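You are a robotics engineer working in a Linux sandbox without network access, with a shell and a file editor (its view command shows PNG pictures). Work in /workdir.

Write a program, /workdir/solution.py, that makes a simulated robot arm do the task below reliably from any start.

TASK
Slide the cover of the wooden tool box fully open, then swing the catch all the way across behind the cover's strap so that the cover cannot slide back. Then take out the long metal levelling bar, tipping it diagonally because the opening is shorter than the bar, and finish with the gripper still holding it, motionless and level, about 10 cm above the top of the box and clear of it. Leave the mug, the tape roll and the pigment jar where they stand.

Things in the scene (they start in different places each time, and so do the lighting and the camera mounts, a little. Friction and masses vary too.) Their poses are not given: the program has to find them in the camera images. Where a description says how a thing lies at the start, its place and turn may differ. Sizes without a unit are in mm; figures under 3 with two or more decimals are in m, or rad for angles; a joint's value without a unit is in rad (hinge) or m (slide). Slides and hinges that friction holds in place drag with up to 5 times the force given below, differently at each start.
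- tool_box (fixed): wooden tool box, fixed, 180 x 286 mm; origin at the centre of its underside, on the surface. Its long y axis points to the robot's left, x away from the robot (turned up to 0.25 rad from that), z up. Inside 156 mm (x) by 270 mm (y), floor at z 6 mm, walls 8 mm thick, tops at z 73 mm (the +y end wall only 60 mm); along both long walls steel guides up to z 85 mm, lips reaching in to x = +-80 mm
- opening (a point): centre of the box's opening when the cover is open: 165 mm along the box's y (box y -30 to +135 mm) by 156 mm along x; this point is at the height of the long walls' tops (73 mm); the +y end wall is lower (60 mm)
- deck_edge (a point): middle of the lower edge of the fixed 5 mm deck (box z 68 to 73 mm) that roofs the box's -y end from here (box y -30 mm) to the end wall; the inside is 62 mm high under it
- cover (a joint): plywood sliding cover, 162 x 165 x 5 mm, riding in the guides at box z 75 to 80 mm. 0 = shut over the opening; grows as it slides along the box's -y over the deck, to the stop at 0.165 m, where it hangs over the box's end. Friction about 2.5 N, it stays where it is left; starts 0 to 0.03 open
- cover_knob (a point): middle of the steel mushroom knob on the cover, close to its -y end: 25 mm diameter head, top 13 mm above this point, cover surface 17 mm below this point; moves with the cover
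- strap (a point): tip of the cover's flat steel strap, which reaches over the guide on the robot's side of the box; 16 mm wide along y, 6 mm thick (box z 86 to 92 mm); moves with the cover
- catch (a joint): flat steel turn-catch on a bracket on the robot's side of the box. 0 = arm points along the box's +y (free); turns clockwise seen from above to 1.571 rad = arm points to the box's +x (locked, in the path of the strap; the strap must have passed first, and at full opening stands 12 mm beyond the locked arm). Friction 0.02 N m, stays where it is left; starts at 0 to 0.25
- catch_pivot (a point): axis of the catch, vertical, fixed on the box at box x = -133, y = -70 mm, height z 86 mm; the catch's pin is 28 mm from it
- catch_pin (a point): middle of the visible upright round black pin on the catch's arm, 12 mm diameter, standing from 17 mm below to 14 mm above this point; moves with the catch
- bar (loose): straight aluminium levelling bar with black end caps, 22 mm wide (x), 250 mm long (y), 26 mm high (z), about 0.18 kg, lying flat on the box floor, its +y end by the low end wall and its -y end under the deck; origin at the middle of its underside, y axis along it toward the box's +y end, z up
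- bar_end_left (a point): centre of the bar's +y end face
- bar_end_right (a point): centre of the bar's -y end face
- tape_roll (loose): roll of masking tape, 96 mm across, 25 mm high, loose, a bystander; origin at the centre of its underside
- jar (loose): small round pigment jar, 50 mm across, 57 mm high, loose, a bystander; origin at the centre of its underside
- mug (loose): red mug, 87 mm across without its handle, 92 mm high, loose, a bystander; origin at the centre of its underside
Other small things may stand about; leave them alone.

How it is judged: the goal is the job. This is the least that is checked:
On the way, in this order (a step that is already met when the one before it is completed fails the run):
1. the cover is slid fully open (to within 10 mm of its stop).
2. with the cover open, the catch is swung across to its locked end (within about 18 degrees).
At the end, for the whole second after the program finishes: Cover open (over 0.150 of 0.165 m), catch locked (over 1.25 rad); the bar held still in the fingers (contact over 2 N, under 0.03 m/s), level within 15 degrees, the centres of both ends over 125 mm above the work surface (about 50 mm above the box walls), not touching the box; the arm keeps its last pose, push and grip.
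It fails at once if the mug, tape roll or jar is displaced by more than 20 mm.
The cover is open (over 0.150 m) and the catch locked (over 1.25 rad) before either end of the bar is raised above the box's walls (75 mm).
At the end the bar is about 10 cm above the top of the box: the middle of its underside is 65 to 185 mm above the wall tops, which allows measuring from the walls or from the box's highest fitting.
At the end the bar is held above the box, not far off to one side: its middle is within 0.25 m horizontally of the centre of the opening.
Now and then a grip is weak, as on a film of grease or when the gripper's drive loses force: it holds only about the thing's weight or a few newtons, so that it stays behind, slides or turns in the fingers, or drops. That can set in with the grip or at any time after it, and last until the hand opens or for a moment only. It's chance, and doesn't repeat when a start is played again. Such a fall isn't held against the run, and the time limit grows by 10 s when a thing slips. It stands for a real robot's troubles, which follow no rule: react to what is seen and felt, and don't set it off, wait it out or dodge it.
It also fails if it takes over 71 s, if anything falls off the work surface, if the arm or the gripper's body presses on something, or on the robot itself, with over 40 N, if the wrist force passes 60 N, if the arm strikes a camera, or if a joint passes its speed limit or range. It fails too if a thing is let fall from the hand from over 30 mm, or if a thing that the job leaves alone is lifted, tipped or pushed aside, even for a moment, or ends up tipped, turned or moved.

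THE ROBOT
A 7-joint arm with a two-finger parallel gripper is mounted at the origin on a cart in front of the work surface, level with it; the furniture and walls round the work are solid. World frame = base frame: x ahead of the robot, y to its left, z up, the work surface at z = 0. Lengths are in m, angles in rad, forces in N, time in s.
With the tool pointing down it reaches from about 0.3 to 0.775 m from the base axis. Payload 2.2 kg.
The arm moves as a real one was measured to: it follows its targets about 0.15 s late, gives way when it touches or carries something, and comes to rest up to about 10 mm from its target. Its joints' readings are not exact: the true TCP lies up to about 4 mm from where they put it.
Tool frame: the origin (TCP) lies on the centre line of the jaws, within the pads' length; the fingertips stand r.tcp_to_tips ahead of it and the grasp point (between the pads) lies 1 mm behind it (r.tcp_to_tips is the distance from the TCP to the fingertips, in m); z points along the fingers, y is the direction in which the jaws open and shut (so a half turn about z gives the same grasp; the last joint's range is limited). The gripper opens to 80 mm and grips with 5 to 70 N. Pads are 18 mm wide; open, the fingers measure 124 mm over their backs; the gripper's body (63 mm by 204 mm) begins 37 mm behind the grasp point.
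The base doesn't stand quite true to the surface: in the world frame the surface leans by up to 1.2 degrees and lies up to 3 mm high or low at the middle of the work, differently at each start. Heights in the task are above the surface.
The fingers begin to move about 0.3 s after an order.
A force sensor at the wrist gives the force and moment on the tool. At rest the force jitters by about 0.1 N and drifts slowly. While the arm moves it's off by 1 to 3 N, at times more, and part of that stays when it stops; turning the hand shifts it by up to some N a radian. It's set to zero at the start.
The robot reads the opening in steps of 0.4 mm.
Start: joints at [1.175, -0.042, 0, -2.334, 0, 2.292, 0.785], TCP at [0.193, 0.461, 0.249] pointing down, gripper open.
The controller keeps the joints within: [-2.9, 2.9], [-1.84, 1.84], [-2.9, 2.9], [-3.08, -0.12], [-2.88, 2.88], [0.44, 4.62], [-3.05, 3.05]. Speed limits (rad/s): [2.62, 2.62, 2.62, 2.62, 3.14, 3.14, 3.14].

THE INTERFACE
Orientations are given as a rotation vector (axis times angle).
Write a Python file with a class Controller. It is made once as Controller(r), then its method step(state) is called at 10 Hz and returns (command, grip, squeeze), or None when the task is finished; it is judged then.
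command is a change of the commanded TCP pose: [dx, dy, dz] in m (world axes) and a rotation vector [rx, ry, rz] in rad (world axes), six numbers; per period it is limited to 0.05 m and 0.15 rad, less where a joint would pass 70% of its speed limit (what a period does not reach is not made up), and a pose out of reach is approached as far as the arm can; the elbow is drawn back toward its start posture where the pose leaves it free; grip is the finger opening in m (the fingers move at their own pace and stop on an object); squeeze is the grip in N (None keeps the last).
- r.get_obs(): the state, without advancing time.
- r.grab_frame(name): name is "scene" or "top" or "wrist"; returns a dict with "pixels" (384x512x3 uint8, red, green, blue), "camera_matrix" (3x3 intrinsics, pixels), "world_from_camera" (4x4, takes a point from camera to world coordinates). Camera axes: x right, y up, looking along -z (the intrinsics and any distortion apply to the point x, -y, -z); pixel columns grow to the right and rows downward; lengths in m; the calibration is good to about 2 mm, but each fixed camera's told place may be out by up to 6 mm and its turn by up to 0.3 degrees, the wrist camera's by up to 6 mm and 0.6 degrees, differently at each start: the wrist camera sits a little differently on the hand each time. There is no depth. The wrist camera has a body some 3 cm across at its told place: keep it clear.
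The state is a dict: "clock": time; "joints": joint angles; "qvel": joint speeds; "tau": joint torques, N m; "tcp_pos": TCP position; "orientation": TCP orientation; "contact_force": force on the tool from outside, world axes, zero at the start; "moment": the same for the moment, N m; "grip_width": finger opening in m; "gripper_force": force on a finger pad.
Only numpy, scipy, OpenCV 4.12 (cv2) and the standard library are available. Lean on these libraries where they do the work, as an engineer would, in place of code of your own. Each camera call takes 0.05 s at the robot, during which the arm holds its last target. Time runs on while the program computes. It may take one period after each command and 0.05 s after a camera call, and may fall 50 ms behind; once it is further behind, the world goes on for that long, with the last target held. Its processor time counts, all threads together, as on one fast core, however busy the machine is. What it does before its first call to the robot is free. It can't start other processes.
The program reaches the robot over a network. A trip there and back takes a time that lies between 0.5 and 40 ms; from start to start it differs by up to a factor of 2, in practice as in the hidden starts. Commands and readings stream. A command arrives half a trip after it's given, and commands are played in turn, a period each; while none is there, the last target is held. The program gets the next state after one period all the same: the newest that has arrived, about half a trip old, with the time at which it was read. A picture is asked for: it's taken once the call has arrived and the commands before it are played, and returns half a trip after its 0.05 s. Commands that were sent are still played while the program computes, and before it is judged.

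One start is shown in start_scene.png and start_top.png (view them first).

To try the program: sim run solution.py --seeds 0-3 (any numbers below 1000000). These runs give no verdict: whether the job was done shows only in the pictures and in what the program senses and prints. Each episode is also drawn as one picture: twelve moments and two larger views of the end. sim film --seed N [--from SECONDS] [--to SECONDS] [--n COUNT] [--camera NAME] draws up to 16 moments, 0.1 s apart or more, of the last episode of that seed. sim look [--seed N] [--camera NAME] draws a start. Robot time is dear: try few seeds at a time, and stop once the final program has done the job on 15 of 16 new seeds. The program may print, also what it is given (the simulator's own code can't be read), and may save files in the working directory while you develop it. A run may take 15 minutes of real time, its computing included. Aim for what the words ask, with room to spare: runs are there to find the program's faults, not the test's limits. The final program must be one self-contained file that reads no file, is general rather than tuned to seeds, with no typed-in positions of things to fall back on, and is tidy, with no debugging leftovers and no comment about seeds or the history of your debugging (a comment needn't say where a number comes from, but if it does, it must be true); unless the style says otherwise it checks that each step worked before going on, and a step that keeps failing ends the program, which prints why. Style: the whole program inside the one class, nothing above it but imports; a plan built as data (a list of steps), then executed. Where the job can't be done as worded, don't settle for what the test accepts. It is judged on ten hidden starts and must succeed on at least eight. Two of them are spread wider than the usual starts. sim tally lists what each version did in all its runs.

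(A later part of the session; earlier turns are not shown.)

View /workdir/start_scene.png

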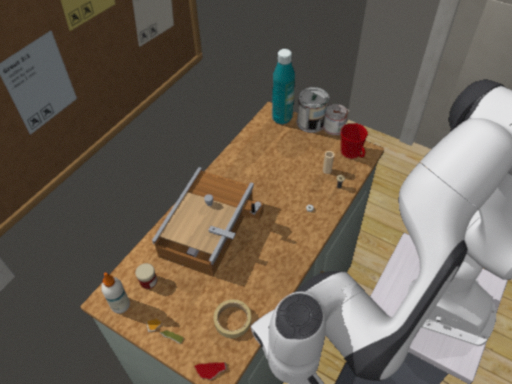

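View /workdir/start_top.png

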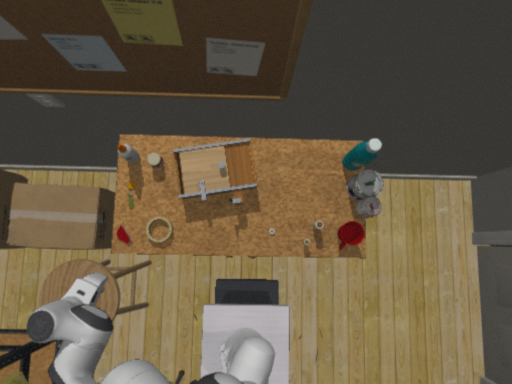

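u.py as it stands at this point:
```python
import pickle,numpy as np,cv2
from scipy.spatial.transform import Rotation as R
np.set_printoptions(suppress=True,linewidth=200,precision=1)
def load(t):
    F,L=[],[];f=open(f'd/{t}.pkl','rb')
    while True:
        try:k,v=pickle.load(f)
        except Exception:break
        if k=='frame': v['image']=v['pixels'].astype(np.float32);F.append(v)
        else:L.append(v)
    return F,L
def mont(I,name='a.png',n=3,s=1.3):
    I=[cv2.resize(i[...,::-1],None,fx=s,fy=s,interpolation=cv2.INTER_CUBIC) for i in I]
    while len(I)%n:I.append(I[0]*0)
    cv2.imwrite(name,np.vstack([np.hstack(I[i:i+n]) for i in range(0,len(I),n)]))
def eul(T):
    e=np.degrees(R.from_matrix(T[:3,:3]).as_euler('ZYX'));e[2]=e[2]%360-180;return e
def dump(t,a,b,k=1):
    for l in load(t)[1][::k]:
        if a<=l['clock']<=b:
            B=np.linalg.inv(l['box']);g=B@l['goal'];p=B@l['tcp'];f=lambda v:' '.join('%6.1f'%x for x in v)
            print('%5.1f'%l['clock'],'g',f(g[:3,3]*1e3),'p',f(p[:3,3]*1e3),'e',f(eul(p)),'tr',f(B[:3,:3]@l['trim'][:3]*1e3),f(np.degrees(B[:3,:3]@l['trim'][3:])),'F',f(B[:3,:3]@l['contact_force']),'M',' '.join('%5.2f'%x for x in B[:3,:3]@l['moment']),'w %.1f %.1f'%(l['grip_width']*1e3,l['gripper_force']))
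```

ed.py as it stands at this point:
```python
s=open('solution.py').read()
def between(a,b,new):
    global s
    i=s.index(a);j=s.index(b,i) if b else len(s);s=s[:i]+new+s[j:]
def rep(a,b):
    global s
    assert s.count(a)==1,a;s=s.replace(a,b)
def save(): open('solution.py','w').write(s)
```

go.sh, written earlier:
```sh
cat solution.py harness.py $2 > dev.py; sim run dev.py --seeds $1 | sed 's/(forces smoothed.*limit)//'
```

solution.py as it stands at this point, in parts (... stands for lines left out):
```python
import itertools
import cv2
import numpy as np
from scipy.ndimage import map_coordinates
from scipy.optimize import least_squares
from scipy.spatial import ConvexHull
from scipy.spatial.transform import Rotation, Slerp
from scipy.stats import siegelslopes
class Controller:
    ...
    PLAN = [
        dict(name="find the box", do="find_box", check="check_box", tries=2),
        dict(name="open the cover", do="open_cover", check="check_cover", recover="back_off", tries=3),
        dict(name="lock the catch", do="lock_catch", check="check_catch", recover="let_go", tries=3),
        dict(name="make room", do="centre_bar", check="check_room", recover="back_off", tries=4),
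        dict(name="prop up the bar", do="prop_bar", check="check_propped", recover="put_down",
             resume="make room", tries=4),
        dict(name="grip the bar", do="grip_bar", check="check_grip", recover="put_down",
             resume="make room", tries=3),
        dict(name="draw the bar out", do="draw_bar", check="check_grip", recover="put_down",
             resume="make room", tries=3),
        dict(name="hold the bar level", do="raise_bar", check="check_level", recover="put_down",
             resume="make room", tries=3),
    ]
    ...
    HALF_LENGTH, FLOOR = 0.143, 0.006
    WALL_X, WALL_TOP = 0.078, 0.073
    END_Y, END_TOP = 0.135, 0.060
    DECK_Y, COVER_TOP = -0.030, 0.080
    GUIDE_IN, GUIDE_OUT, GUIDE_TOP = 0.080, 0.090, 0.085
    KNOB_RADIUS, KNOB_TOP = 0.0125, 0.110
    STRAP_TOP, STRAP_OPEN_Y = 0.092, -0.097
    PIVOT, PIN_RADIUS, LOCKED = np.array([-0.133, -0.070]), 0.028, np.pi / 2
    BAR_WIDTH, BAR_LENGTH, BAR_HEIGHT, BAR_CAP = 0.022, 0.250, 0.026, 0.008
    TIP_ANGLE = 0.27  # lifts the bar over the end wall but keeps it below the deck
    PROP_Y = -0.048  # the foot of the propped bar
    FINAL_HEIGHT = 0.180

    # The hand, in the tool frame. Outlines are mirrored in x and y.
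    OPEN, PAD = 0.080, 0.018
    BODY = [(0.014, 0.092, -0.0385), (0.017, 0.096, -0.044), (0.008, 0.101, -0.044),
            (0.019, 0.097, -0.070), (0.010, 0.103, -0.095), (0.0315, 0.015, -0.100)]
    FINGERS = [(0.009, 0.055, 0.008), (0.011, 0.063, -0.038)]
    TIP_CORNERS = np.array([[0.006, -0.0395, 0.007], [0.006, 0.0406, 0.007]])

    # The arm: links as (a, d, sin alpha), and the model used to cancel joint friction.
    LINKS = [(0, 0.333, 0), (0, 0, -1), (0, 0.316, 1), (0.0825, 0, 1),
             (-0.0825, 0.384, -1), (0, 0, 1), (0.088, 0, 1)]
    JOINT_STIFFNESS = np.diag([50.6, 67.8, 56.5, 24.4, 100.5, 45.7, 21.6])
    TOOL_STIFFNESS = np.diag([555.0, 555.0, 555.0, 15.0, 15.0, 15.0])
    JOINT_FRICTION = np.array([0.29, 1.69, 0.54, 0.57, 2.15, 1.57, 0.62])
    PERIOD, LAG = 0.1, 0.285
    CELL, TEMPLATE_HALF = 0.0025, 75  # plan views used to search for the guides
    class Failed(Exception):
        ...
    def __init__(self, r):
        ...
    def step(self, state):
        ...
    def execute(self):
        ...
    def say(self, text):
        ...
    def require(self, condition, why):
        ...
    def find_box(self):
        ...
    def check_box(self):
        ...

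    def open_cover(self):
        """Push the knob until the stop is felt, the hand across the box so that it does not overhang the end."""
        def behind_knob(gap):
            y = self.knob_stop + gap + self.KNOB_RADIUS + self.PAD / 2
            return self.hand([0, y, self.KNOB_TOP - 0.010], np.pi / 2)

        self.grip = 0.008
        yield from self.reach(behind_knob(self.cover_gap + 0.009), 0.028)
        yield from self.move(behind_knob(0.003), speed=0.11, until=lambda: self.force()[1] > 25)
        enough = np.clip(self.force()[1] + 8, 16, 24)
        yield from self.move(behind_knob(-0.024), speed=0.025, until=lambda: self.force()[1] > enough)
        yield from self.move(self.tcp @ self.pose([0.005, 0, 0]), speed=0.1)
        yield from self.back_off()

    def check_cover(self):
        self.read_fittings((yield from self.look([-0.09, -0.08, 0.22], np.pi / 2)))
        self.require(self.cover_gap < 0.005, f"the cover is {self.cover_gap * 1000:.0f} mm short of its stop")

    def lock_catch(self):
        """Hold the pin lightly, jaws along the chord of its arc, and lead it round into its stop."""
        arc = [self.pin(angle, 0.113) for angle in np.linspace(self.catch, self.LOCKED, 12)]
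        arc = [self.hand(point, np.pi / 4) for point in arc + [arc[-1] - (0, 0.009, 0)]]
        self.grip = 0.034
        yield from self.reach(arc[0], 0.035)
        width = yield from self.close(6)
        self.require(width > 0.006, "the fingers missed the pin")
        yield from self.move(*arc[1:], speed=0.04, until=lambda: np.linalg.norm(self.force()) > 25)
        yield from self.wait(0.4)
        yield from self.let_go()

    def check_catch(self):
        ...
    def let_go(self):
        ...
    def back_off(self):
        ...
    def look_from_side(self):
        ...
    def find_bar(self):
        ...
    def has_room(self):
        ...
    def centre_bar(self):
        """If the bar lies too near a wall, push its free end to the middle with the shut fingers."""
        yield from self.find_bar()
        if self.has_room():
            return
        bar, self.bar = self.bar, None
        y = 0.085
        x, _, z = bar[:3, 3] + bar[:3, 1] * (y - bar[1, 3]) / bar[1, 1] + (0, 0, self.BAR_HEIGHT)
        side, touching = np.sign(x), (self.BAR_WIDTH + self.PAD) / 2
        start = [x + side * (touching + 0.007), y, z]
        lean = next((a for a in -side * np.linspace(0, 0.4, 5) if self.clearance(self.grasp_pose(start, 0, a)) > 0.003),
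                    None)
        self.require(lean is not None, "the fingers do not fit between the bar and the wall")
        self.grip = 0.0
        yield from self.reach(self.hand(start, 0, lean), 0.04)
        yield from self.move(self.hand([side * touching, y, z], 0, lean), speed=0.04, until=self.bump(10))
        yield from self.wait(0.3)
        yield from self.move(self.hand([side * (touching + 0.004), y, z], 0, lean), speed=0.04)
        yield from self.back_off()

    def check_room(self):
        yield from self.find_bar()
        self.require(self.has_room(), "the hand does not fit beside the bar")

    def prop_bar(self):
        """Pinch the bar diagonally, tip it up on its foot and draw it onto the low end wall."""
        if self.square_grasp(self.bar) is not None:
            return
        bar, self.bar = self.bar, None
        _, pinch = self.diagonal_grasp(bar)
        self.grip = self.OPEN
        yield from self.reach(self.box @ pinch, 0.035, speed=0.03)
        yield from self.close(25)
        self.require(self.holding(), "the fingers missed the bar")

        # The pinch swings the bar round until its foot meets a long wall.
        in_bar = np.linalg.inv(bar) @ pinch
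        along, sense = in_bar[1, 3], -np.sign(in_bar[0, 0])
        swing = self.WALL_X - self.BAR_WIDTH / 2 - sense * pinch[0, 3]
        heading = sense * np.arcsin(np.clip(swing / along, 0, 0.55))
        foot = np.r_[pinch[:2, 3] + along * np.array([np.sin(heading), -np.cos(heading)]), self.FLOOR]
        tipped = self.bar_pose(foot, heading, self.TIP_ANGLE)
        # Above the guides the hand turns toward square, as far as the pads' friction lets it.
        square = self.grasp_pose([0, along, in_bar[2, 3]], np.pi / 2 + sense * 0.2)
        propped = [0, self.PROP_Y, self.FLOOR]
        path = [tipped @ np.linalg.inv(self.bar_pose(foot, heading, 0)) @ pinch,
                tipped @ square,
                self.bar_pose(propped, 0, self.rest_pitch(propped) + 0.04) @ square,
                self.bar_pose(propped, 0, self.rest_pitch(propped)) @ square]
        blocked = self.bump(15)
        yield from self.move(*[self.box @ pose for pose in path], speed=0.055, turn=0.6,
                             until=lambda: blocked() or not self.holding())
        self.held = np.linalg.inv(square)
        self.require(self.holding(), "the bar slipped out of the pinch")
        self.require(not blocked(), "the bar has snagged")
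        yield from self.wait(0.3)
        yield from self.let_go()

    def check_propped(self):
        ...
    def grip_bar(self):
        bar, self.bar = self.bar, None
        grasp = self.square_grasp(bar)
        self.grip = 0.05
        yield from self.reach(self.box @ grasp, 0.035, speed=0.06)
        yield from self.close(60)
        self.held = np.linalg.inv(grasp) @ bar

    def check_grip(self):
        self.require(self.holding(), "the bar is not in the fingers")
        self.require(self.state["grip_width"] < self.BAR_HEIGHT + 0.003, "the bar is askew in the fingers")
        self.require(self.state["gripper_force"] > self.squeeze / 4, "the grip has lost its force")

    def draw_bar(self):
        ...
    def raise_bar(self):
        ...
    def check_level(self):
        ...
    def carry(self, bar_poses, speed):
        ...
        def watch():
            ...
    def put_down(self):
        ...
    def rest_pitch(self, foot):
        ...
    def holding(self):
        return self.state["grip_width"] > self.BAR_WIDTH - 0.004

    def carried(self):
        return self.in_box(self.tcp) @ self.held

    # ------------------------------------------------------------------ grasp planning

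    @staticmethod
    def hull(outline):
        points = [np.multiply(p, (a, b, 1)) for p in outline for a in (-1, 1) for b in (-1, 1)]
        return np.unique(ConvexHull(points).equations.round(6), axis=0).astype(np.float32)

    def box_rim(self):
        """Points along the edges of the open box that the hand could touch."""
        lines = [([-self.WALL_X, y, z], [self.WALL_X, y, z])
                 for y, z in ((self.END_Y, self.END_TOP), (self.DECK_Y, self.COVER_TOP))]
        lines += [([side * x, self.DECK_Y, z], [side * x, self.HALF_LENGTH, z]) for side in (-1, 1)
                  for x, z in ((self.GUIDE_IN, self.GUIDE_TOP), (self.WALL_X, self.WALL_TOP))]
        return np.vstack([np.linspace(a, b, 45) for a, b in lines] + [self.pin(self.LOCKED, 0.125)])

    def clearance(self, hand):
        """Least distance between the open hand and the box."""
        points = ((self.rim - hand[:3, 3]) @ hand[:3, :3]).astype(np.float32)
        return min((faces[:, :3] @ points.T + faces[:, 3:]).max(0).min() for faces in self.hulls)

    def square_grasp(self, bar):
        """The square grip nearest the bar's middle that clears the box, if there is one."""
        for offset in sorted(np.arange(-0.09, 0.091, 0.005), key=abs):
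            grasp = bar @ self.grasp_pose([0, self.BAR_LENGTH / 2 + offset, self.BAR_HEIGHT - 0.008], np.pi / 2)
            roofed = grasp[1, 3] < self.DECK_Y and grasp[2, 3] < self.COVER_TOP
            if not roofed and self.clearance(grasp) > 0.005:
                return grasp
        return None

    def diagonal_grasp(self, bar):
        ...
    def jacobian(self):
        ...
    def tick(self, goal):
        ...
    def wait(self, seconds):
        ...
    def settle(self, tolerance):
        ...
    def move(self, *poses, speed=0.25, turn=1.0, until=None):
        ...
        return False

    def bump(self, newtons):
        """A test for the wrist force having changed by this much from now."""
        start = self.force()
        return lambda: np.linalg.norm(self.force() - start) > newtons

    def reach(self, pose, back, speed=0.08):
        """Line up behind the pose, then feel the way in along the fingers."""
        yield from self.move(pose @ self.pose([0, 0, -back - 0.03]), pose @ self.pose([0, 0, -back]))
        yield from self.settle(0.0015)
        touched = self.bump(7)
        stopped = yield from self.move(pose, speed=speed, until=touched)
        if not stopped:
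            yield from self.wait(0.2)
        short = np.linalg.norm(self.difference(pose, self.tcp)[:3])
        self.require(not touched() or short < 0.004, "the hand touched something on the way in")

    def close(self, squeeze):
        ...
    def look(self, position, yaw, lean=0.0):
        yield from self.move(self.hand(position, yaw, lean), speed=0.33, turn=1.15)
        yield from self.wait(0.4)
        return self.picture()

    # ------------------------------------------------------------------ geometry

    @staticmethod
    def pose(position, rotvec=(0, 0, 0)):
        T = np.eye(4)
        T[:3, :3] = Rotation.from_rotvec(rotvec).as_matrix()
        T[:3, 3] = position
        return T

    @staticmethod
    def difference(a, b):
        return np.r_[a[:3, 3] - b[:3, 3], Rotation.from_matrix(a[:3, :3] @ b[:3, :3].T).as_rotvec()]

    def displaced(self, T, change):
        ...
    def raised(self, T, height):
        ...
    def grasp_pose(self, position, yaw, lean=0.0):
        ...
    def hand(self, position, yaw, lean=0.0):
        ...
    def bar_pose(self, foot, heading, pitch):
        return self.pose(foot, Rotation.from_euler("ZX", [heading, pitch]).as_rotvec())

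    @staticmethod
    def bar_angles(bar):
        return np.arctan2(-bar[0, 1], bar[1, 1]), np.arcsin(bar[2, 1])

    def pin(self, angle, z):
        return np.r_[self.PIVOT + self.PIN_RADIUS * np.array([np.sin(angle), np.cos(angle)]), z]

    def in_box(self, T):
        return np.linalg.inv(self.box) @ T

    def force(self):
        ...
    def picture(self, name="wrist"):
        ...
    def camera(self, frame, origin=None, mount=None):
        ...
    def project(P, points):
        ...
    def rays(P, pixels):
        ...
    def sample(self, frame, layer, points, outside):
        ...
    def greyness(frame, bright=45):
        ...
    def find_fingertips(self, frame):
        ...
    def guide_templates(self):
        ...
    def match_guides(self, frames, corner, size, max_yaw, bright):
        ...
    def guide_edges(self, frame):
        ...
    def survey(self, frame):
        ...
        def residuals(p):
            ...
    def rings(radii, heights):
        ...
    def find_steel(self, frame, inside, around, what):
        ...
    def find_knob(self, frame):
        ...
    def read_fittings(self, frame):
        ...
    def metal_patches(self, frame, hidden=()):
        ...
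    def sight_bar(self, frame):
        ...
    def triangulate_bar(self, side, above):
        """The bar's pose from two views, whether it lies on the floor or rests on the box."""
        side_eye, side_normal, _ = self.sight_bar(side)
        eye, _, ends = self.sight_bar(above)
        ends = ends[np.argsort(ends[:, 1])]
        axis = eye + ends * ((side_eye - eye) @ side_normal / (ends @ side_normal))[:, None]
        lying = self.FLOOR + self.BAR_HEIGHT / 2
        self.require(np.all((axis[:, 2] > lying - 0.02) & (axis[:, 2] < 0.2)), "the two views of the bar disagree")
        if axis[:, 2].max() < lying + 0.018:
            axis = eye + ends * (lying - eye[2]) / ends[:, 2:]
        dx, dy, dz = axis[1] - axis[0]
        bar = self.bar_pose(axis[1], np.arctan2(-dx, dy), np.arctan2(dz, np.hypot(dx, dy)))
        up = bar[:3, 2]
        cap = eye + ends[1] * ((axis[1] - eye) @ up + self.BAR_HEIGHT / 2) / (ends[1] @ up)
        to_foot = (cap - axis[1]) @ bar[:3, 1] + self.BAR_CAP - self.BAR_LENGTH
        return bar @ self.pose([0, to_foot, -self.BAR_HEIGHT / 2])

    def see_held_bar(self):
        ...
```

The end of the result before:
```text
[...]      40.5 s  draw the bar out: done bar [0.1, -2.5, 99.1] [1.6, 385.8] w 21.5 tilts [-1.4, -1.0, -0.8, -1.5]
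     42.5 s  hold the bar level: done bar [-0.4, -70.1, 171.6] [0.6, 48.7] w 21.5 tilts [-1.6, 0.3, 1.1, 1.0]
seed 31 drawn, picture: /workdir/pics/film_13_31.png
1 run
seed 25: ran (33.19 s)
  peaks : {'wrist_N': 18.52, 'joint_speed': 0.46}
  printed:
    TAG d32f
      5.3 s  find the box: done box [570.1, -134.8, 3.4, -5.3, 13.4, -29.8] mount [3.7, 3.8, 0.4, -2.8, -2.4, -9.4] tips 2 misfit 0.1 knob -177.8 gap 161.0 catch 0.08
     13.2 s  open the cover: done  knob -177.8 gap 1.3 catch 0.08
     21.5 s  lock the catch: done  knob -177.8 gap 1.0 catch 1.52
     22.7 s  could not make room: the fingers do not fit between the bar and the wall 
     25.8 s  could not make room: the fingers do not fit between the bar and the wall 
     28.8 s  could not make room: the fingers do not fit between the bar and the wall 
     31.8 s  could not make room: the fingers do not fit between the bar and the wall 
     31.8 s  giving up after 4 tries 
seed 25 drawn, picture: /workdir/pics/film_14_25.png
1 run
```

```bash
cd /workdir; cat > t6.py <<'E'
from u import *
import sys,types
from solution import Controller as C
c=C(types.SimpleNamespace(tcp_to_tips=.008))
F,L=load('d32f');c.box=L[-1]['box'];c.mount=L[-1]['mount'];F=[f for f in F if f['t']>21][:2];I=[]
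for f in F:
    f['image']=cv2.GaussianBlur(f['image'],None,.6);I+=[f['pixels'],cv2.cvtColor((c.greyness(f,55)*255).astype(np.uint8),8)]
b=c.triangulate_bar(*F);print(b[:3,3]*1e3,c.bar_angles(b));mont(I,n=2,s=1.7)
E
python3 t6.py
```

View /workdir/a.png

View /workdir/pics/film_13_31.png

```text
[ -10.8 -124.3    6. ] (np.float64(0.03571531078191884), np.float64(0.0))
```

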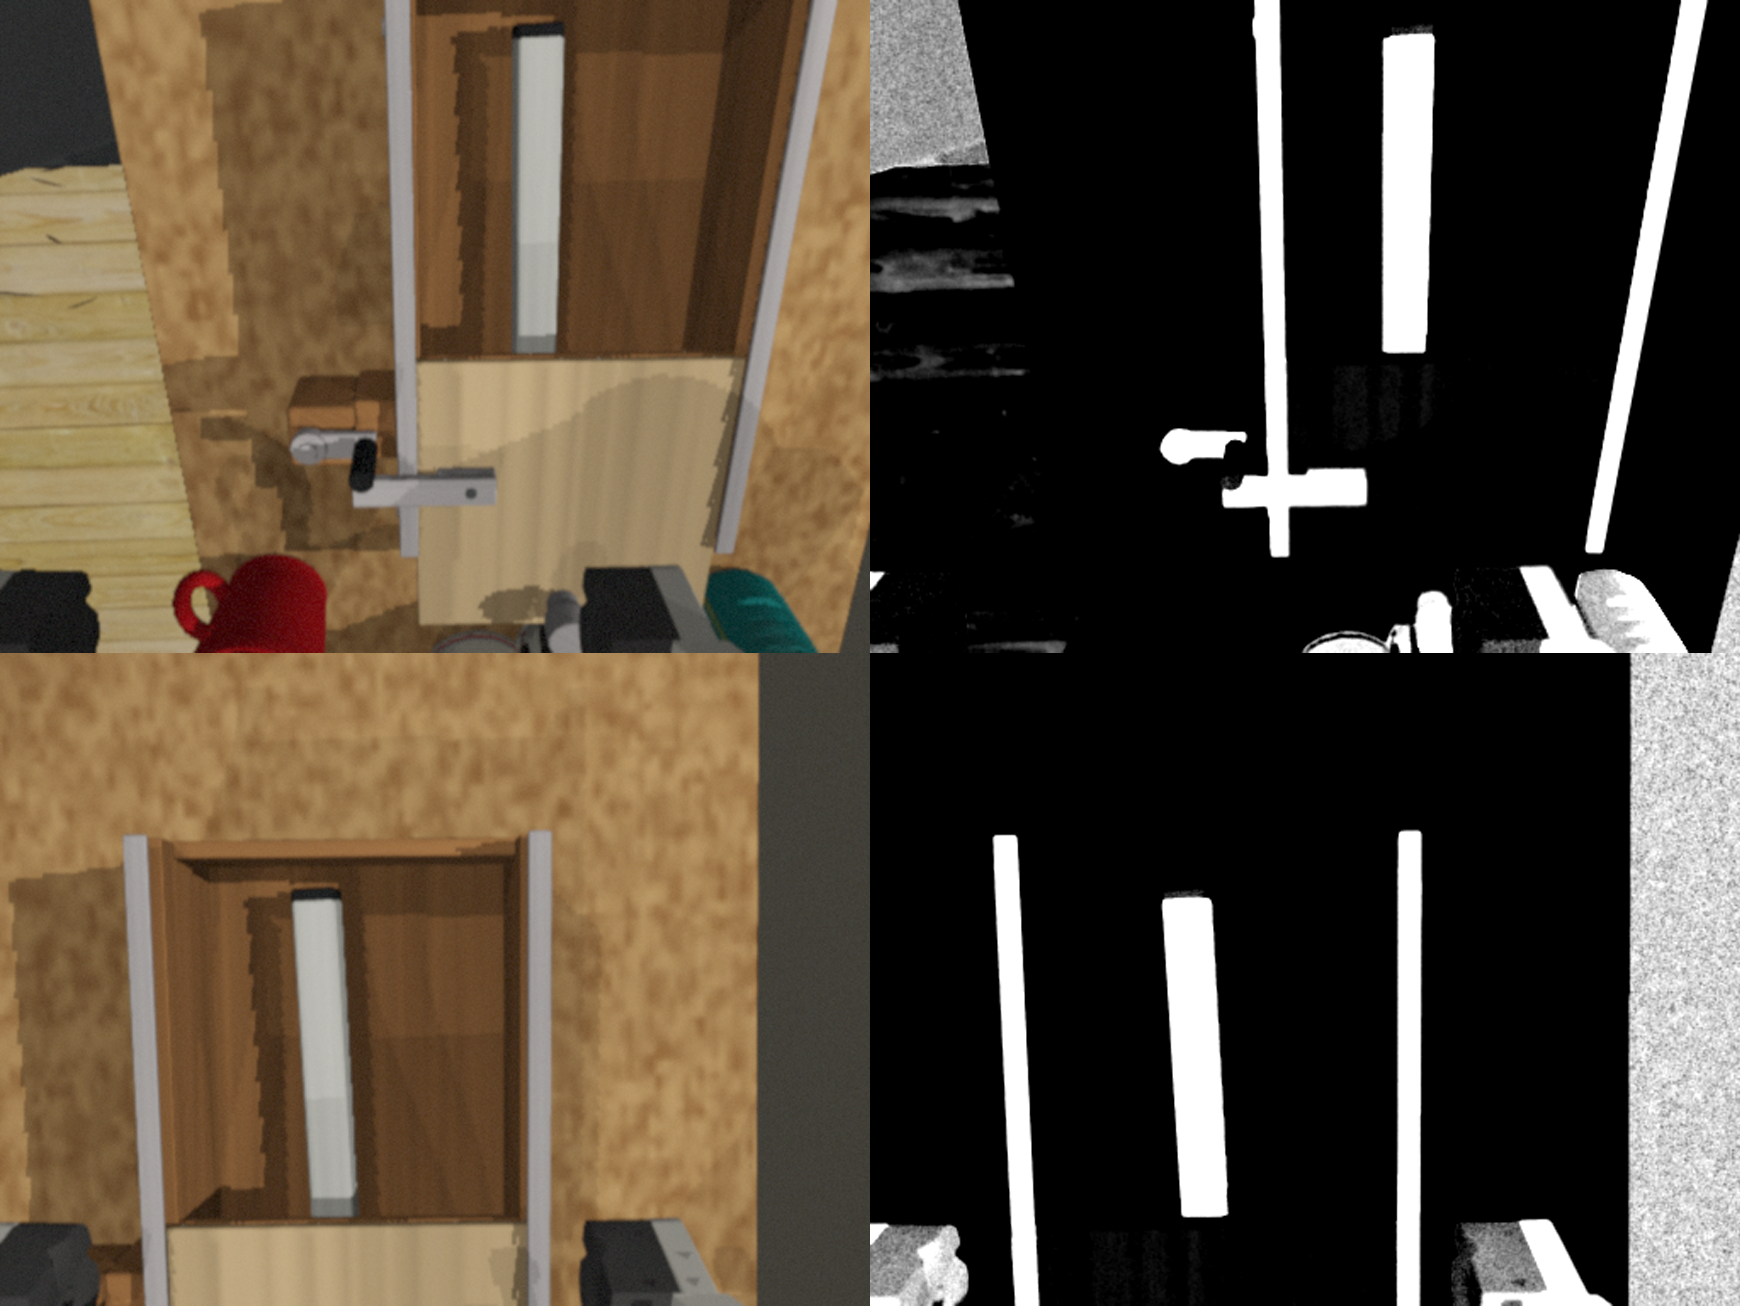

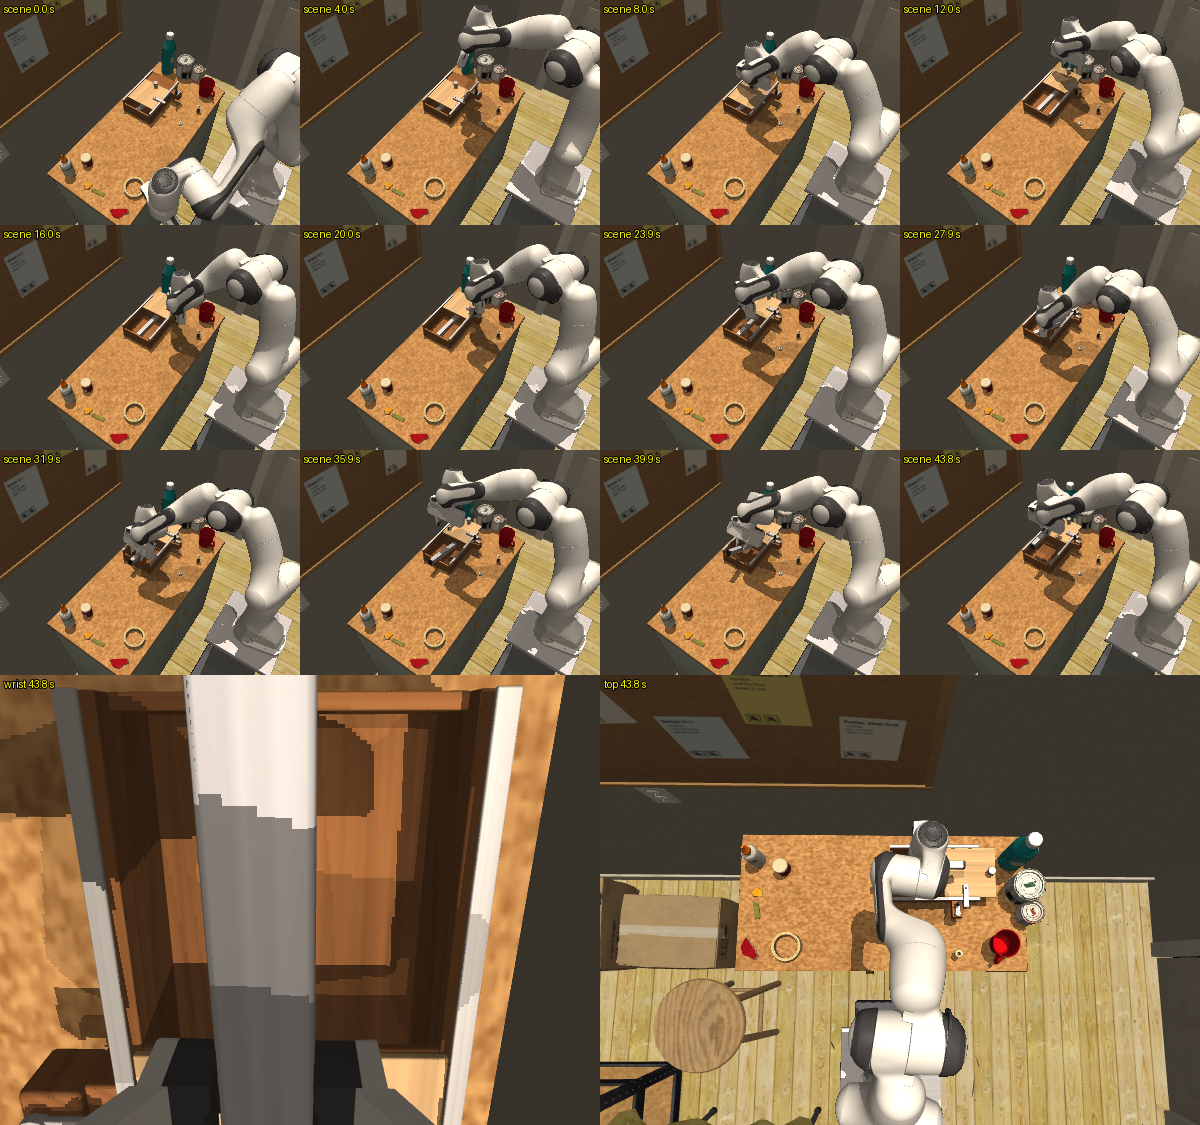

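```bash
cd /workdir; python3 - <<'E'
from ed import *
between("    def clearance","    def square_grasp",'''    def clearance(self, hand, opening=OPEN):
        """Least distance between the hand and the box."""
        points = (self.rim - hand[:3, 3]) @ hand[:3, :3]
        points[:, 1] = abs(points[:, 1])
        from_fingers = points + (0, (self.OPEN - opening) / 2, 0)
        return min((faces[:, :3] @ p.T + faces[:, 3:]).max(0).min()
                   for faces, p in zip(self.hulls, (points, from_fingers)))

''')
rep("axis=0).astype(np.float32)","axis=0)")
rep("OPEN, PAD = 0.080, 0.018","OPEN, AJAR, PAD = 0.080, 0.046, 0.018")
rep("self.grip = 0.05\n","self.grip = self.AJAR\n")
rep("self.clearance(grasp) > 0.005","self.clearance(grasp, self.AJAR) > 0.004")
rep("self.BAR_HEIGHT - 0.008]","self.BAR_HEIGHT - 0.009]")
between("        lean = next(","        self.grip = 0.0\n",'''        leans = [a for a in -side * np.linspace(0, 0.4, 5) if self.clearance(self.grasp_pose(start, 0, a), 0) > 0.003]
        self.require(leans, "the fingers do not fit between the bar and the wall")
        lean = leans[0]
''')
rep("lying + 0.018","lying + 0.025")
rep("""        return bar @ self.pose([0, to_foot, -self.BAR_HEIGHT / 2])
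""","""        bar = bar @ self.pose([0, to_foot, -self.BAR_HEIGHT / 2])
        # If the bar rests on the end wall, the wall gives its height better than the pictures do.
        hover = self.point_at(bar, self.END_Y)[2] - self.END_TOP
        return self.pose([0, 0, -hover]) @ bar if abs(hover) < 0.014 else bar
""")
rep("bar[:3, 3] + bar[:3, 1] * (y - bar[1, 3]) / bar[1, 1] + (0","self.point_at(bar, y) + (0")
rep("    def pin(self",'''    @staticmethod
    def point_at(bar, y):
        """Where the centre line of the bar's underside passes this y."""
        return bar[:3, 3] + bar[:3, 1] * (y - bar[1, 3]) / bar[1, 1]

    def pin(self''')
save()
E
mk(){ cat > $1 <<E

_B2=Controller
class Controller(_B2):
    _n=0
    def step(s,st):
        o=super().step(st)
        z=s.in_box(s.tcp)[2,3]
        if o and (0<s._n<6 or (s._n==0 and s.grip==0 and st['gripper_force']>10 and $2)):
            if s._n==0: print('INJECT',st['clock'])
            s._n+=1; s._w=getattr(s,'_w',st['grip_width']+.004); return o[0],s._w,o[2]
        return o
E
}
mk f1.py "s.squeeze==25 and z>.06"; mk f2.py "s.squeeze==60 and z>.12"; mk f3.py "s.squeeze==60 and z>.19"
sh go.sh 25; sh go.sh 11 f1.py; sh go.sh 20 f2.py; sh go.sh 16 f3.py
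```

```text
seed 25: ran (53.53 s, 0.15 s of it while the program computed)
  peaks : {'wrist_N': 18.52, 'joint_speed': 0.46}
  printed:
    TAG d32f
      5.3 s  find the box: done box [570.1, -134.8, 3.4, -5.3, 13.4, -29.8] mount [3.7, 3.8, 0.4, -2.8, -2.4, -9.4] tips 2 misfit 0.1 knob -177.8 gap 161.0 catch 0.08
     13.2 s  open the cover: done  knob -177.8 gap 1.3 catch 0.08
     21.5 s  lock the catch: done  knob -177.8 gap 1.0 catch 1.52
     32.3 s  make room: done bar [-13.8, -125.6, 6.0] [-58.6, 0.0]
            reached [-2.4 69.  28. ] [ 35.   0. 180.] err [-1.9  1.2  0.1] clr 6.5 F [0.5 0.1 0.1]
     45.0 s  prop up the bar: done bar [-1.7, -36.5, 5.9] [-4.4, 305.4]
            reached [-1.2 77.6 59.7] [ 90. -17. 180.] err [-2.5  0.2 -0.7] clr 6.8 F [-0.1  0.4 -0.3]
     48.4 s  grip the bar: done bar [-2.6, -36.2, 6.5] [-3.0, 303.6] w 21.5 tilts []
     50.2 s  draw the bar out: done bar [0.6, -2.4, 97.8] [2.0, 403.8] w 21.5 tilts [-0.5, -0.5, -0.1, -0.4]
     52.2 s  hold the bar level: done bar [-0.3, -71.3, 176.8] [0.3, 7.9] w 21.5 tilts [-0.4, -0.2, -0.1, -0.1]
seed 25 drawn, picture: /workdir/pics/film_15_25.png
1 run
seed 11: ran (64.89 s, 0.42 s of it while the program computed)
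  peaks : {'wrist_N': 21.01, 'joint_speed': 0.52}
  printed:
    TAG 76f4
      4.9 s  find the box: done box [581.4, 39.8, -0.2, -3.7, -7.9, -507.9] mount [-0.2, 4.8, 3.8, 1.3, 10.2, 2.8] tips 2 misfit 0.1 knob -177.5 gap 136.5 catch 0.20
     13.4 s  open the cover: done  knob -177.5 gap 3.0 catch 0.18
     22.1 s  lock the catch: done  knob -177.5 gap 1.0 catch 1.52
     23.4 s  make room: done bar [-16.6, -119.1, 6.0] [-44.0, 0.0]
            reached [-8.5 65.7 28. ] [ 33.   4. 180.] err [-2.5 -0.8 -0. ] clr 4.8 F [-0.7  0.  -0.1]
    INJECT 29.1917
     30.5 s  could not prop up the bar: the bar slipped out of the pinch bar [-52.0, -96.6, 8.0] [-243.7, 279.4] w 9.1 tilts []
     34.6 s  make room: done bar [-66.7, -106.7, 6.0] [-300.2, 0.0]
            reached [-10.1  69.5  28. ] [ 29.   0. 180.] err [-2.2 -0.9  0. ] clr 4.8 F [-1.  -0.3 -0. ]
     47.3 s  prop up the bar: done bar [3.0, -39.1, 6.1] [19.8, 300.0]
            reached [ 0.7 75.3 59.3] [ 91. -17. 180.] err [-2.  -0.8 -1.2] clr 6.6 F [-0.2 -0.2 -0.9]
     50.8 s  could not grip the bar: the grip has lost its force bar [2.6, -39.2, 6.7] [22.7, 298.6] w 21.9 tilts []
     56.2 s  make room: done bar [-1.1, -44.8, 6.1] [12.8, 291.2]
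     56.2 s  prop up the bar: done bar [-1.1, -44.8, 6.1] [12.8, 291.2]
            reached [-2.6 70.1 58.3] [ 91. -17. 180.] err [-2.2 -0.4 -1.2] clr 5.7 F [ 0.2 -0.3 -0.4]
     59.7 s  grip the bar: done bar [-1.9, -45.1, 6.4] [16.1, 291.0] w 21.5 tilts []
     61.5 s  draw the bar out: done bar [0.7, -3.7, 98.7] [5.3, 399.5] w 21.5 tilts [-0.5, -0.8, -0.7, -0.6]
     63.5 s  hold the bar level: done bar [-0.4, -72.2, 175.8] [-1.0, 14.4] w 21.5 tilts [-0.3, 0.0, 0.2, 0.2]
seed 11 drawn, picture: /workdir/pics/film_16_11.png
1 run
seed 20: ran (63.48 s, 0.17 s of it while the program computed)
  peaks : {'wrist_N': 19.01, 'joint_speed': 0.49}
  printed:
    TAG 7204
      5.1 s  find the box: done box [625.6, -17.7, 4.5, -6.5, -14.7, -161.9] mount [-0.2, 0.4, -1.2, 6.4, -0.4, -3.4] tips 2 misfit 0.2 knob -177.5 gap 144.0 catch 0.12
     12.9 s  open the cover: done  knob -177.5 gap 2.0 catch 0.12
     21.8 s  lock the catch: done  knob -177.5 gap 0.8 catch 1.50
     23.0 s  make room: done bar [3.8, -123.9, 6.0] [58.6, 0.0]
            reached [-7.6 70.7 28. ] [147.  -4. 180.] err [-2.4 -0.2  0. ] clr 5.3 F [-0.4 -1.8  0.3]
     35.6 s  prop up the bar: done bar [8.6, -56.0, 8.7] [71.5, 261.9]
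            reached [ 0.3 60.  57.4] [ 94. -15. 180.] err [-2.1  0.9 -0.6] clr 5.4 F [-0.4  0.1  0.4]
     39.0 s  grip the bar: done bar [8.6, -55.5, 9.4] [75.5, 262.9] w 21.5 tilts []
    INJECT 40.3333
     40.8 s  could not draw the bar out: the grip has lost its force bar [2.2, -2.4, 87.3] [13.1, 430.1] w 24.6 tilts [0.4, 0.2, -0.2]
     45.6 s  make room: done bar [-5.1, -79.2, 10.3] [-64.5, 227.6]
     45.6 s  prop up the bar: done bar [-5.1, -79.2, 10.3] [-64.5, 227.6]
            reached [ 2.5 38.5 55. ] [ 86. -13. 180.] err [-2.   0.4 -0.5] clr 4.2 F [-0.9 -0.6 -0.2]
     49.2 s  grip the bar: done bar [-5.5, -78.6, 11.0] [-62.0, 228.9] w 21.9 tilts []
     49.3 s  could not draw the bar out: the grip has lost its force bar [-5.6, -78.6, 10.9] [-62.4, 229.7] w 21.9 tilts []
     54.7 s  make room: done bar [-10.1, -82.5, 10.2] [-76.0, 224.4]
     54.7 s  prop up the bar: done bar [-10.1, -82.5, 10.2] [-76.0, 224.4]
            reached [-0.8 40.1 55.7] [  86.  -13. -180.] err [-2.1  0.4 -0.7] clr 5.2 F [-0.2 -0.5 -0.5]
     58.1 s  grip the bar: done bar [-10.4, -81.8, 10.8] [-73.3, 225.3] w 21.5 tilts []
     60.2 s  draw the bar out: done bar [-0.1, 0.7, 98.4] [-0.4, 417.5] w 21.5 tilts [1.0, 1.0, 0.7, 0.4]
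     62.1 s  hold the bar level: done bar [-0.0, -72.2, 177.5] [-0.5, -4.7] w 21.5 tilts [0.9, 0.6, -0.1, -0.0]
seed 20 drawn, picture: /workdir/pics/film_17_20.png
1 run
seed 16: ran (55.15 s, 0.18 s of it while the program computed)
  peaks : {'wrist_N': 19.31, 'joint_speed': 0.44}
  printed:
    TAG ac72
      5.2 s  find the box: done box [676.1, -27.1, 5.0, -3.7, 1.7, 41.0] mount [1.3, 4.4, -1.4, 3.2, 3.6, 4.6] tips 2 misfit 0.2 knob -177.5 gap 163.5 catch 0.22
     13.9 s  open the cover: done  knob -177.5 gap 2.3 catch 0.20
     22.1 s  lock the catch: done  knob -177.5 gap 0.8 catch 1.50
     23.3 s  make room: done bar [8.4, -124.8, 6.0] [43.6, 0.0]
            reached [-0.1 70.  28. ] [144.   0. 180.] err [-2.5  0.1  0.1] clr 6.5 F [1.2 0.9 0.1]
     36.0 s  prop up the bar: done bar [37.2, -32.4, 8.0] [223.7, 294.1]
            reached [11.7 79.5 60.5] [103. -17. 180.] err [-2.2  0.7 -0.3] clr 3.5 F [ 0.1  0.7 -0.3]
     39.2 s  grip the bar: done bar [35.9, -31.5, 7.9] [225.2, 298.6] w 21.9 tilts []
     41.2 s  draw the bar out: done bar [3.3, 2.5, 107.1] [13.0, 376.2] w 21.9 tilts [-0.7, -1.2, -1.0, -1.3]
    INJECT 42.2167
     42.8 s  could not hold the bar level: the grip has lost its force bar [0.2, -71.9, 177.1] [-1.5, 11.7] w 26.1 tilts [-1.8, -0.8]
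     47.2 s  make room: done bar [-2.4, -72.8, 84.0] [-16.7, -115.2]
     47.2 s  prop up the bar: done bar [-2.4, -72.8, 84.0] [-16.7, -115.2]
            reached [-0.3 53.3 86.6] [ 89.   7. 180.] err [-1.8  1.5 -0.5] clr 22.7 F [ 0.1 -0.2  0.6]
     51.1 s  grip the bar: done bar [-3.8, -71.5, 83.9] [-16.1, -115.1] w 21.5 tilts []
     52.0 s  draw the bar out: done bar [-2.9, -72.5, 123.8] [-19.3, -95.2] w 21.5 tilts [1.2, 1.2]
     53.8 s  hold the bar level: done bar [-2.1, -72.1, 180.0] [-1.0, -16.6] w 21.5 tilts [1.4, 0.6, 0.3, 0.3]
seed 16 drawn, picture: /workdir/pics/film_18_16.png
1 run
```

```bash
cd /workdir; python3 - <<'E'
from ed import *
rep("    TIP_CORNERS =","    CAMERA, CAMERA_RADIUS = (0.0805, 0.012, -0.085), 0.018\n    TIP_CORNERS =")
between("    def clearance","    def square_grasp",'''    def clearance(self, hand, opening=OPEN):
        """Least distance between the box and the hand's body, fingers and camera."""
        points = (self.rim - hand[:3, 3]) @ hand[:3, :3]
        camera = np.linalg.norm(points - self.CAMERA, axis=1).min() - self.CAMERA_RADIUS
        points[:, 1] = abs(points[:, 1])
        from_fingers = points + (0, (self.OPEN - opening) / 2, 0)
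        return min(camera, *((faces[:, :3] @ p.T + faces[:, 3:]).max(0).min()
                             for faces, p in zip(self.hulls, (points, from_fingers))))

''')
between("        start = [x + side","    def check_room",'''        pushes = ([self.grasp_pose([at + side * touching, y, z], yaw, -side * np.cos(yaw) * lean)
                   for at in (x + side * 0.007, 0, side * 0.004)]
                  for lean, yaw in itertools.product(np.linspace(0, 0.4, 5), (0, np.pi)))
        push = next((p for p in pushes if all(self.clearance(pose, 0) > 0.003 for pose in p)), None)
        self.require(push, "the fingers do not fit between the bar and the wall")
        start, end, clear = (self.box @ pose for pose in push)
        self.grip = 0.0
        yield from self.reach(start, 0.03)
        yield from self.move(end, speed=0.04, until=self.bump(10))
        yield from self.wait(0.2)
        yield from self.move(clear, speed=0.04)
        yield from self.back_off()

''')
rep("def reach(self, pose, back, speed=0.08):","def reach(self, pose, back, speed=0.08, tolerance=0.0025):")
rep("self.settle(0.0015)","self.settle(tolerance)")
rep("0.035, speed=0.03)","0.035, speed=0.03, tolerance=0.0015)")
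rep("[-0.09, -0.08, 0.22]","[-0.09, -0.11, 0.23]")
rep("self.cover_gap < 0.005","self.cover_gap < 0.006")
rep("self.squeeze / 4","self.squeeze / 2")
save()
E
python3 - <<'E'
from u import *
import types
from solution import Controller as C
c=C(types.SimpleNamespace(tcp_to_tips=.008))
for h in (0,-.05,.05,-.3,.3): print(h,[round(float(c.diagonal_grasp(c.bar_pose([x+.2*np.sin(h),.078-.2*np.cos(h),.006],h,0))[0])*1e3,1) for x in (-.015,-.01,-.005,0,.005,.01,.015)])
for t in '14b9 8cb8 3fb8 d32f 76f4 7204 ac72'.split():
    L=load(t)[1];f=lambda l:l['box'][:3,:3].T@l['contact_force'];p=lambda l:(np.linalg.inv(l['box'])@l['tcp'])[:3,3]*1e3
    a=max([l for l in L if l['clock']<13],key=lambda l:f(l)[1]);k=[l for l in L if l['clock']<22 and l['gripper_force']>3 and l['grip']==0]
    d=[l for l in L if l['clock']>22 and l['grip']==.08 and p(l)[2]<60]
    print(t,'cover',p(a),f(a),'catch y',np.array([p(l)[1] for l in k[-7:-1]]),'Fy',np.array([f(l)[1] for l in k[-7:-1]]),'entry dF',np.ptp([f(l) for l in d],axis=0))
E
sh go.sh 100-103
```

```text
0 [2.2, 3.3, 4.8, 5.5, 4.8, 3.3, 2.2]
-0.05 [2.1, 3.8, 5.4, 6.5, 5.6, 4.7, 3.1]
0.05 [3.1, 4.7, 5.6, 6.5, 5.4, 4.2, 3.1]
-0.3 [4.9, 5.3, 6.1, 6.5, 6.5, 6.3, 5.8]
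0.3 [5.8, 6.3, 6.5, 6.5, 6.1, 5.3, 4.9]
14b9 cover [  -2.3 -159.6  102.6] [-5.  19.3  8.3] catch y [-70. -70. -70. -70. -70. -70.] Fy [8.4 8.4 8.3 8.1 8.6 8.4] entry dF [1.3 1.3 0.8]
8cb8 cover [  -0.3 -159.4   98.2] [-0.2 19.  -1.7] catch y [-69.6 -69.6 -69.6 -69.7 -69.7 -69.7] Fy [ 9.1  8.9  9.  10.4 10.6 10.7] entry dF [1.6 1.1 1.2]
3fb8 cover [  -2.1 -159.1  102.1] [-5.3 18.6  6.6] catch y [-70.1 -70.2 -70.2 -70.2 -70.3 -70.3] Fy [5.5 7.8 7.4 8.5 8.9 8.8] entry dF [1.3 1.4 1.3]
d32f cover [  -1.1 -159.7  101.2] [-3.5 18.2  5. ] catch y [-70.1 -70.1 -70.1 -70.2 -70.2 -70.2] Fy [7.3 6.9 7.5 8.1 8.7 8.6] entry dF [1.  1.4 1.3]
76f4 cover [   0.5 -159.6   97.8] [ 2.2 20.6 -5.5] catch y [-70.8 -70.8 -70.8 -70.8 -70.8 -70.8] Fy [8.  8.  7.8 8.4 8.9 9.3] entry dF [1.4 1.2 1.3]
7204 cover [  -1.5 -159.6  100.1] [-3.6 18.8  2.7] catch y [-70.2 -70.2 -70.2 -70.2 -70.3 -70.3] Fy [8.5 7.9 7.8 8.7 9.3 9.2] entry dF [0.7 1.1 1. ]
ac72 cover [  -2.  -159.5  101.1] [-4.  19.1  4. ] catch y [-69.9 -70.  -70.  -70.1 -70.1 -70.1] Fy [5.7 8.3 8.2 9.1 9.6 9.3] entry dF [0.8 1.2 0.9]
seed 100: ran (43.68 s, 0.29 s of it while the program computed)
  peaks : {'wrist_N': 20.49, 'joint_speed': 0.54}
  printed:
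    TAG e346
      5.1 s  find the box: done box [600.8, -22.3, 1.5, -0.5, 6.8, -563.7] mount [0.8, 4.9, 1.1, -1.1, 3.1, 8.3] tips 2 misfit 0.1 knob -178.0 gap 144.5 catch 0.08
     12.8 s  open the cover: done  knob -178.0 gap 1.3 catch 0.06
     21.0 s  lock the catch: done  knob -178.0 gap 1.0 catch 1.50
     22.3 s  make room: done bar [19.6, -117.8, 6.0] [50.9, 0.0]
            reached [10.2 66.9 28. ] [147.   8. 180.] err [-2.  -1.   0.1] clr 4.2 F [0.1 0.6 0.2]
     35.1 s  prop up the bar: done bar [4.1, -40.5, 6.6] [31.7, 295.2]
            reached [ 0.5 74.1 59.3] [ 92. -17. 180.] err [-2.4 -0.2 -0.9] clr 6.6 F [-0.1 -0.1 -0.6]
     38.4 s  grip the bar: done bar [3.0, -40.7, 7.1] [34.5, 295.2] w 21.5 tilts []
     40.3 s  draw the bar out: done bar [1.2, -3.1, 98.4] [6.5, 401.5] w 21.5 tilts [-0.3, -0.3, -0.5, -0.6]
     42.3 s  hold the bar level: done bar [-0.3, -72.4, 178.1] [-0.9, -2.6] w 21.5 tilts [-0.5, -0.5, -0.7, -0.7]
seed 101: ran (43.11 s, 0.25 s of it while the program computed)
  peaks : {'wrist_N': 19.93, 'joint_speed': 0.41}
  printed:
    TAG 3666
      5.1 s  find the box: done box [620.1, -5.9, 1.9, -5.8, -16.1, 378.0] mount [0.6, 3.1, -0.3, 3.8, 4.9, -5.1] tips 2 misfit 0.2 knob -177.5 gap 136.0 catch 0.08
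     12.6 s  open the cover: done  knob -177.5 gap 0.5 catch 0.06
     20.8 s  lock the catch: done  knob -177.5 gap 1.0 catch 1.48
     22.0 s  make room: done bar [-9.2, -118.7, 6.0] [-19.3, 0.0]
            reached [-5.6 66.3 28. ] [ 35.   4. 180.] err [-1.5  1.2  0.2] clr 5.3 F [ 0.4 -0.1 -0.2]
     34.7 s  prop up the bar: done bar [-3.4, -40.0, 6.9] [-9.4, 294.7]
            reached [-2.3 74.7 59.5] [ 89. -17. 180.] err [-2.3  0.1 -0.3] clr 6.7 F [-1.3 -0.3  0.4]
     38.0 s  grip the bar: done bar [-4.9, -39.6, 7.1] [-10.0, 295.4] w 21.5 tilts []
     39.8 s  draw the bar out: done bar [0.4, -1.6, 97.0] [0.5, 407.5] w 21.5 tilts [-0.0, -0.4, -0.6, -0.2]
     41.7 s  hold the bar level: done bar [-0.4, -70.9, 176.2] [0.4, 9.3] w 21.5 tilts [0.1, 0.2, 0.1, 0.1]
seed 102: ran (42.87 s, 0.27 s of it while the program computed)
  peaks : {'wrist_N': 19.48, 'joint_speed': 0.45}
  printed:
    TAG 261a
      5.0 s  find the box: done box [589.9, 28.6, 1.5, 14.5, -5.6, 298.8] mount [2.3, -3.4, 5.1, 1.8, 8.3, -2.3] tips 2 misfit 0.1 knob -177.5 gap 135.0 catch 0.10
     12.4 s  open the cover: done  knob -177.5 gap 0.0 catch 0.08
     20.6 s  lock the catch: done  knob -177.5 gap 0.5 catch 1.52
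     21.9 s  make room: done bar [5.8, -120.7, 6.0] [8.4, 0.0]
            reached [ 4.2 69.3 28. ] [  36.   -4. -180.] err [-1.8  1.   0.3] clr 5.4 F [0.  0.5 0. ]
     34.4 s  prop up the bar: done bar [-10.0, -62.5, 5.3] [-53.4, 269.9]
            reached [-3.5 58.  56.3] [ 87. -15. 180.] err [-2.6  0.2 -0.5] clr 4.3 F [-0.9 -0.2  0.4]
     37.6 s  grip the bar: done bar [-10.9, -62.5, 6.2] [-52.6, 268.8] w 21.5 tilts []
     39.6 s  draw the bar out: done bar [2.6, -0.5, 106.6] [2.6, 383.9] w 21.5 tilts [-0.3, -0.9, -1.2, -0.9]
     41.5 s  hold the bar level: done bar [-0.3, -71.2, 176.4] [1.4, 9.4] w 21.5 tilts [-0.9, -0.9, -0.5, -0.5]
seed 103: ran (43.16 s, 0.28 s of it while the program computed)
  peaks : {'wrist_N': 20.61, 'joint_speed': 0.46}
  printed:
    TAG b6d1
      5.0 s  find the box: done box [541.6, -42.6, -0.2, 6.2, -10.4, 260.7] mount [-2.0, 2.4, 1.7, 4.4, 4.0, 1.5] tips 2 misfit 0.2 knob -177.8 gap 144.0 catch 0.14
     12.6 s  open the cover: done  knob -177.8 gap 0.0 catch 0.12
     20.8 s  lock the catch: done  knob -177.8 gap 0.8 catch 1.50
     22.1 s  make room: done bar [12.6, -121.8, 6.0] [20.2, 0.0]
            reached [ 8.8 68.1 28. ] [145.   8. 180.] err [-2.4  1.  -0.4] clr 4.1 F [-0.2  0.9 -0. ]
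     34.8 s  prop up the bar: done bar [12.0, -40.7, 6.3] [73.5, 295.9]
            reached [ 3.5 73.6 59. ] [ 94. -17. 180.] err [-2.3  0.8 -0.6] clr 6.2 F [-0.1  0.5  0.1]
     38.0 s  grip the bar: done bar [10.9, -39.8, 6.6] [72.0, 297.9] w 21.5 tilts []
     39.8 s  draw the bar out: done bar [1.2, -3.0, 98.7] [6.5, 387.0] w 21.5 tilts [-1.0, -0.7, -0.8, -1.2]
     41.8 s  hold the bar level: done bar [-0.9, -70.9, 174.5] [0.4, 17.4] w 21.5 tilts [-0.9, -0.7, -0.5, -0.5]
seed 100 drawn, picture: /workdir/pics/film_22_100.png
seed 101 drawn, picture: /workdir/pics/film_22_101.png
seed 102 drawn, picture: /workdir/pics/film_22_102.png
seed 103 drawn, picture: /workdir/pics/film_22_103.png
4 run
```

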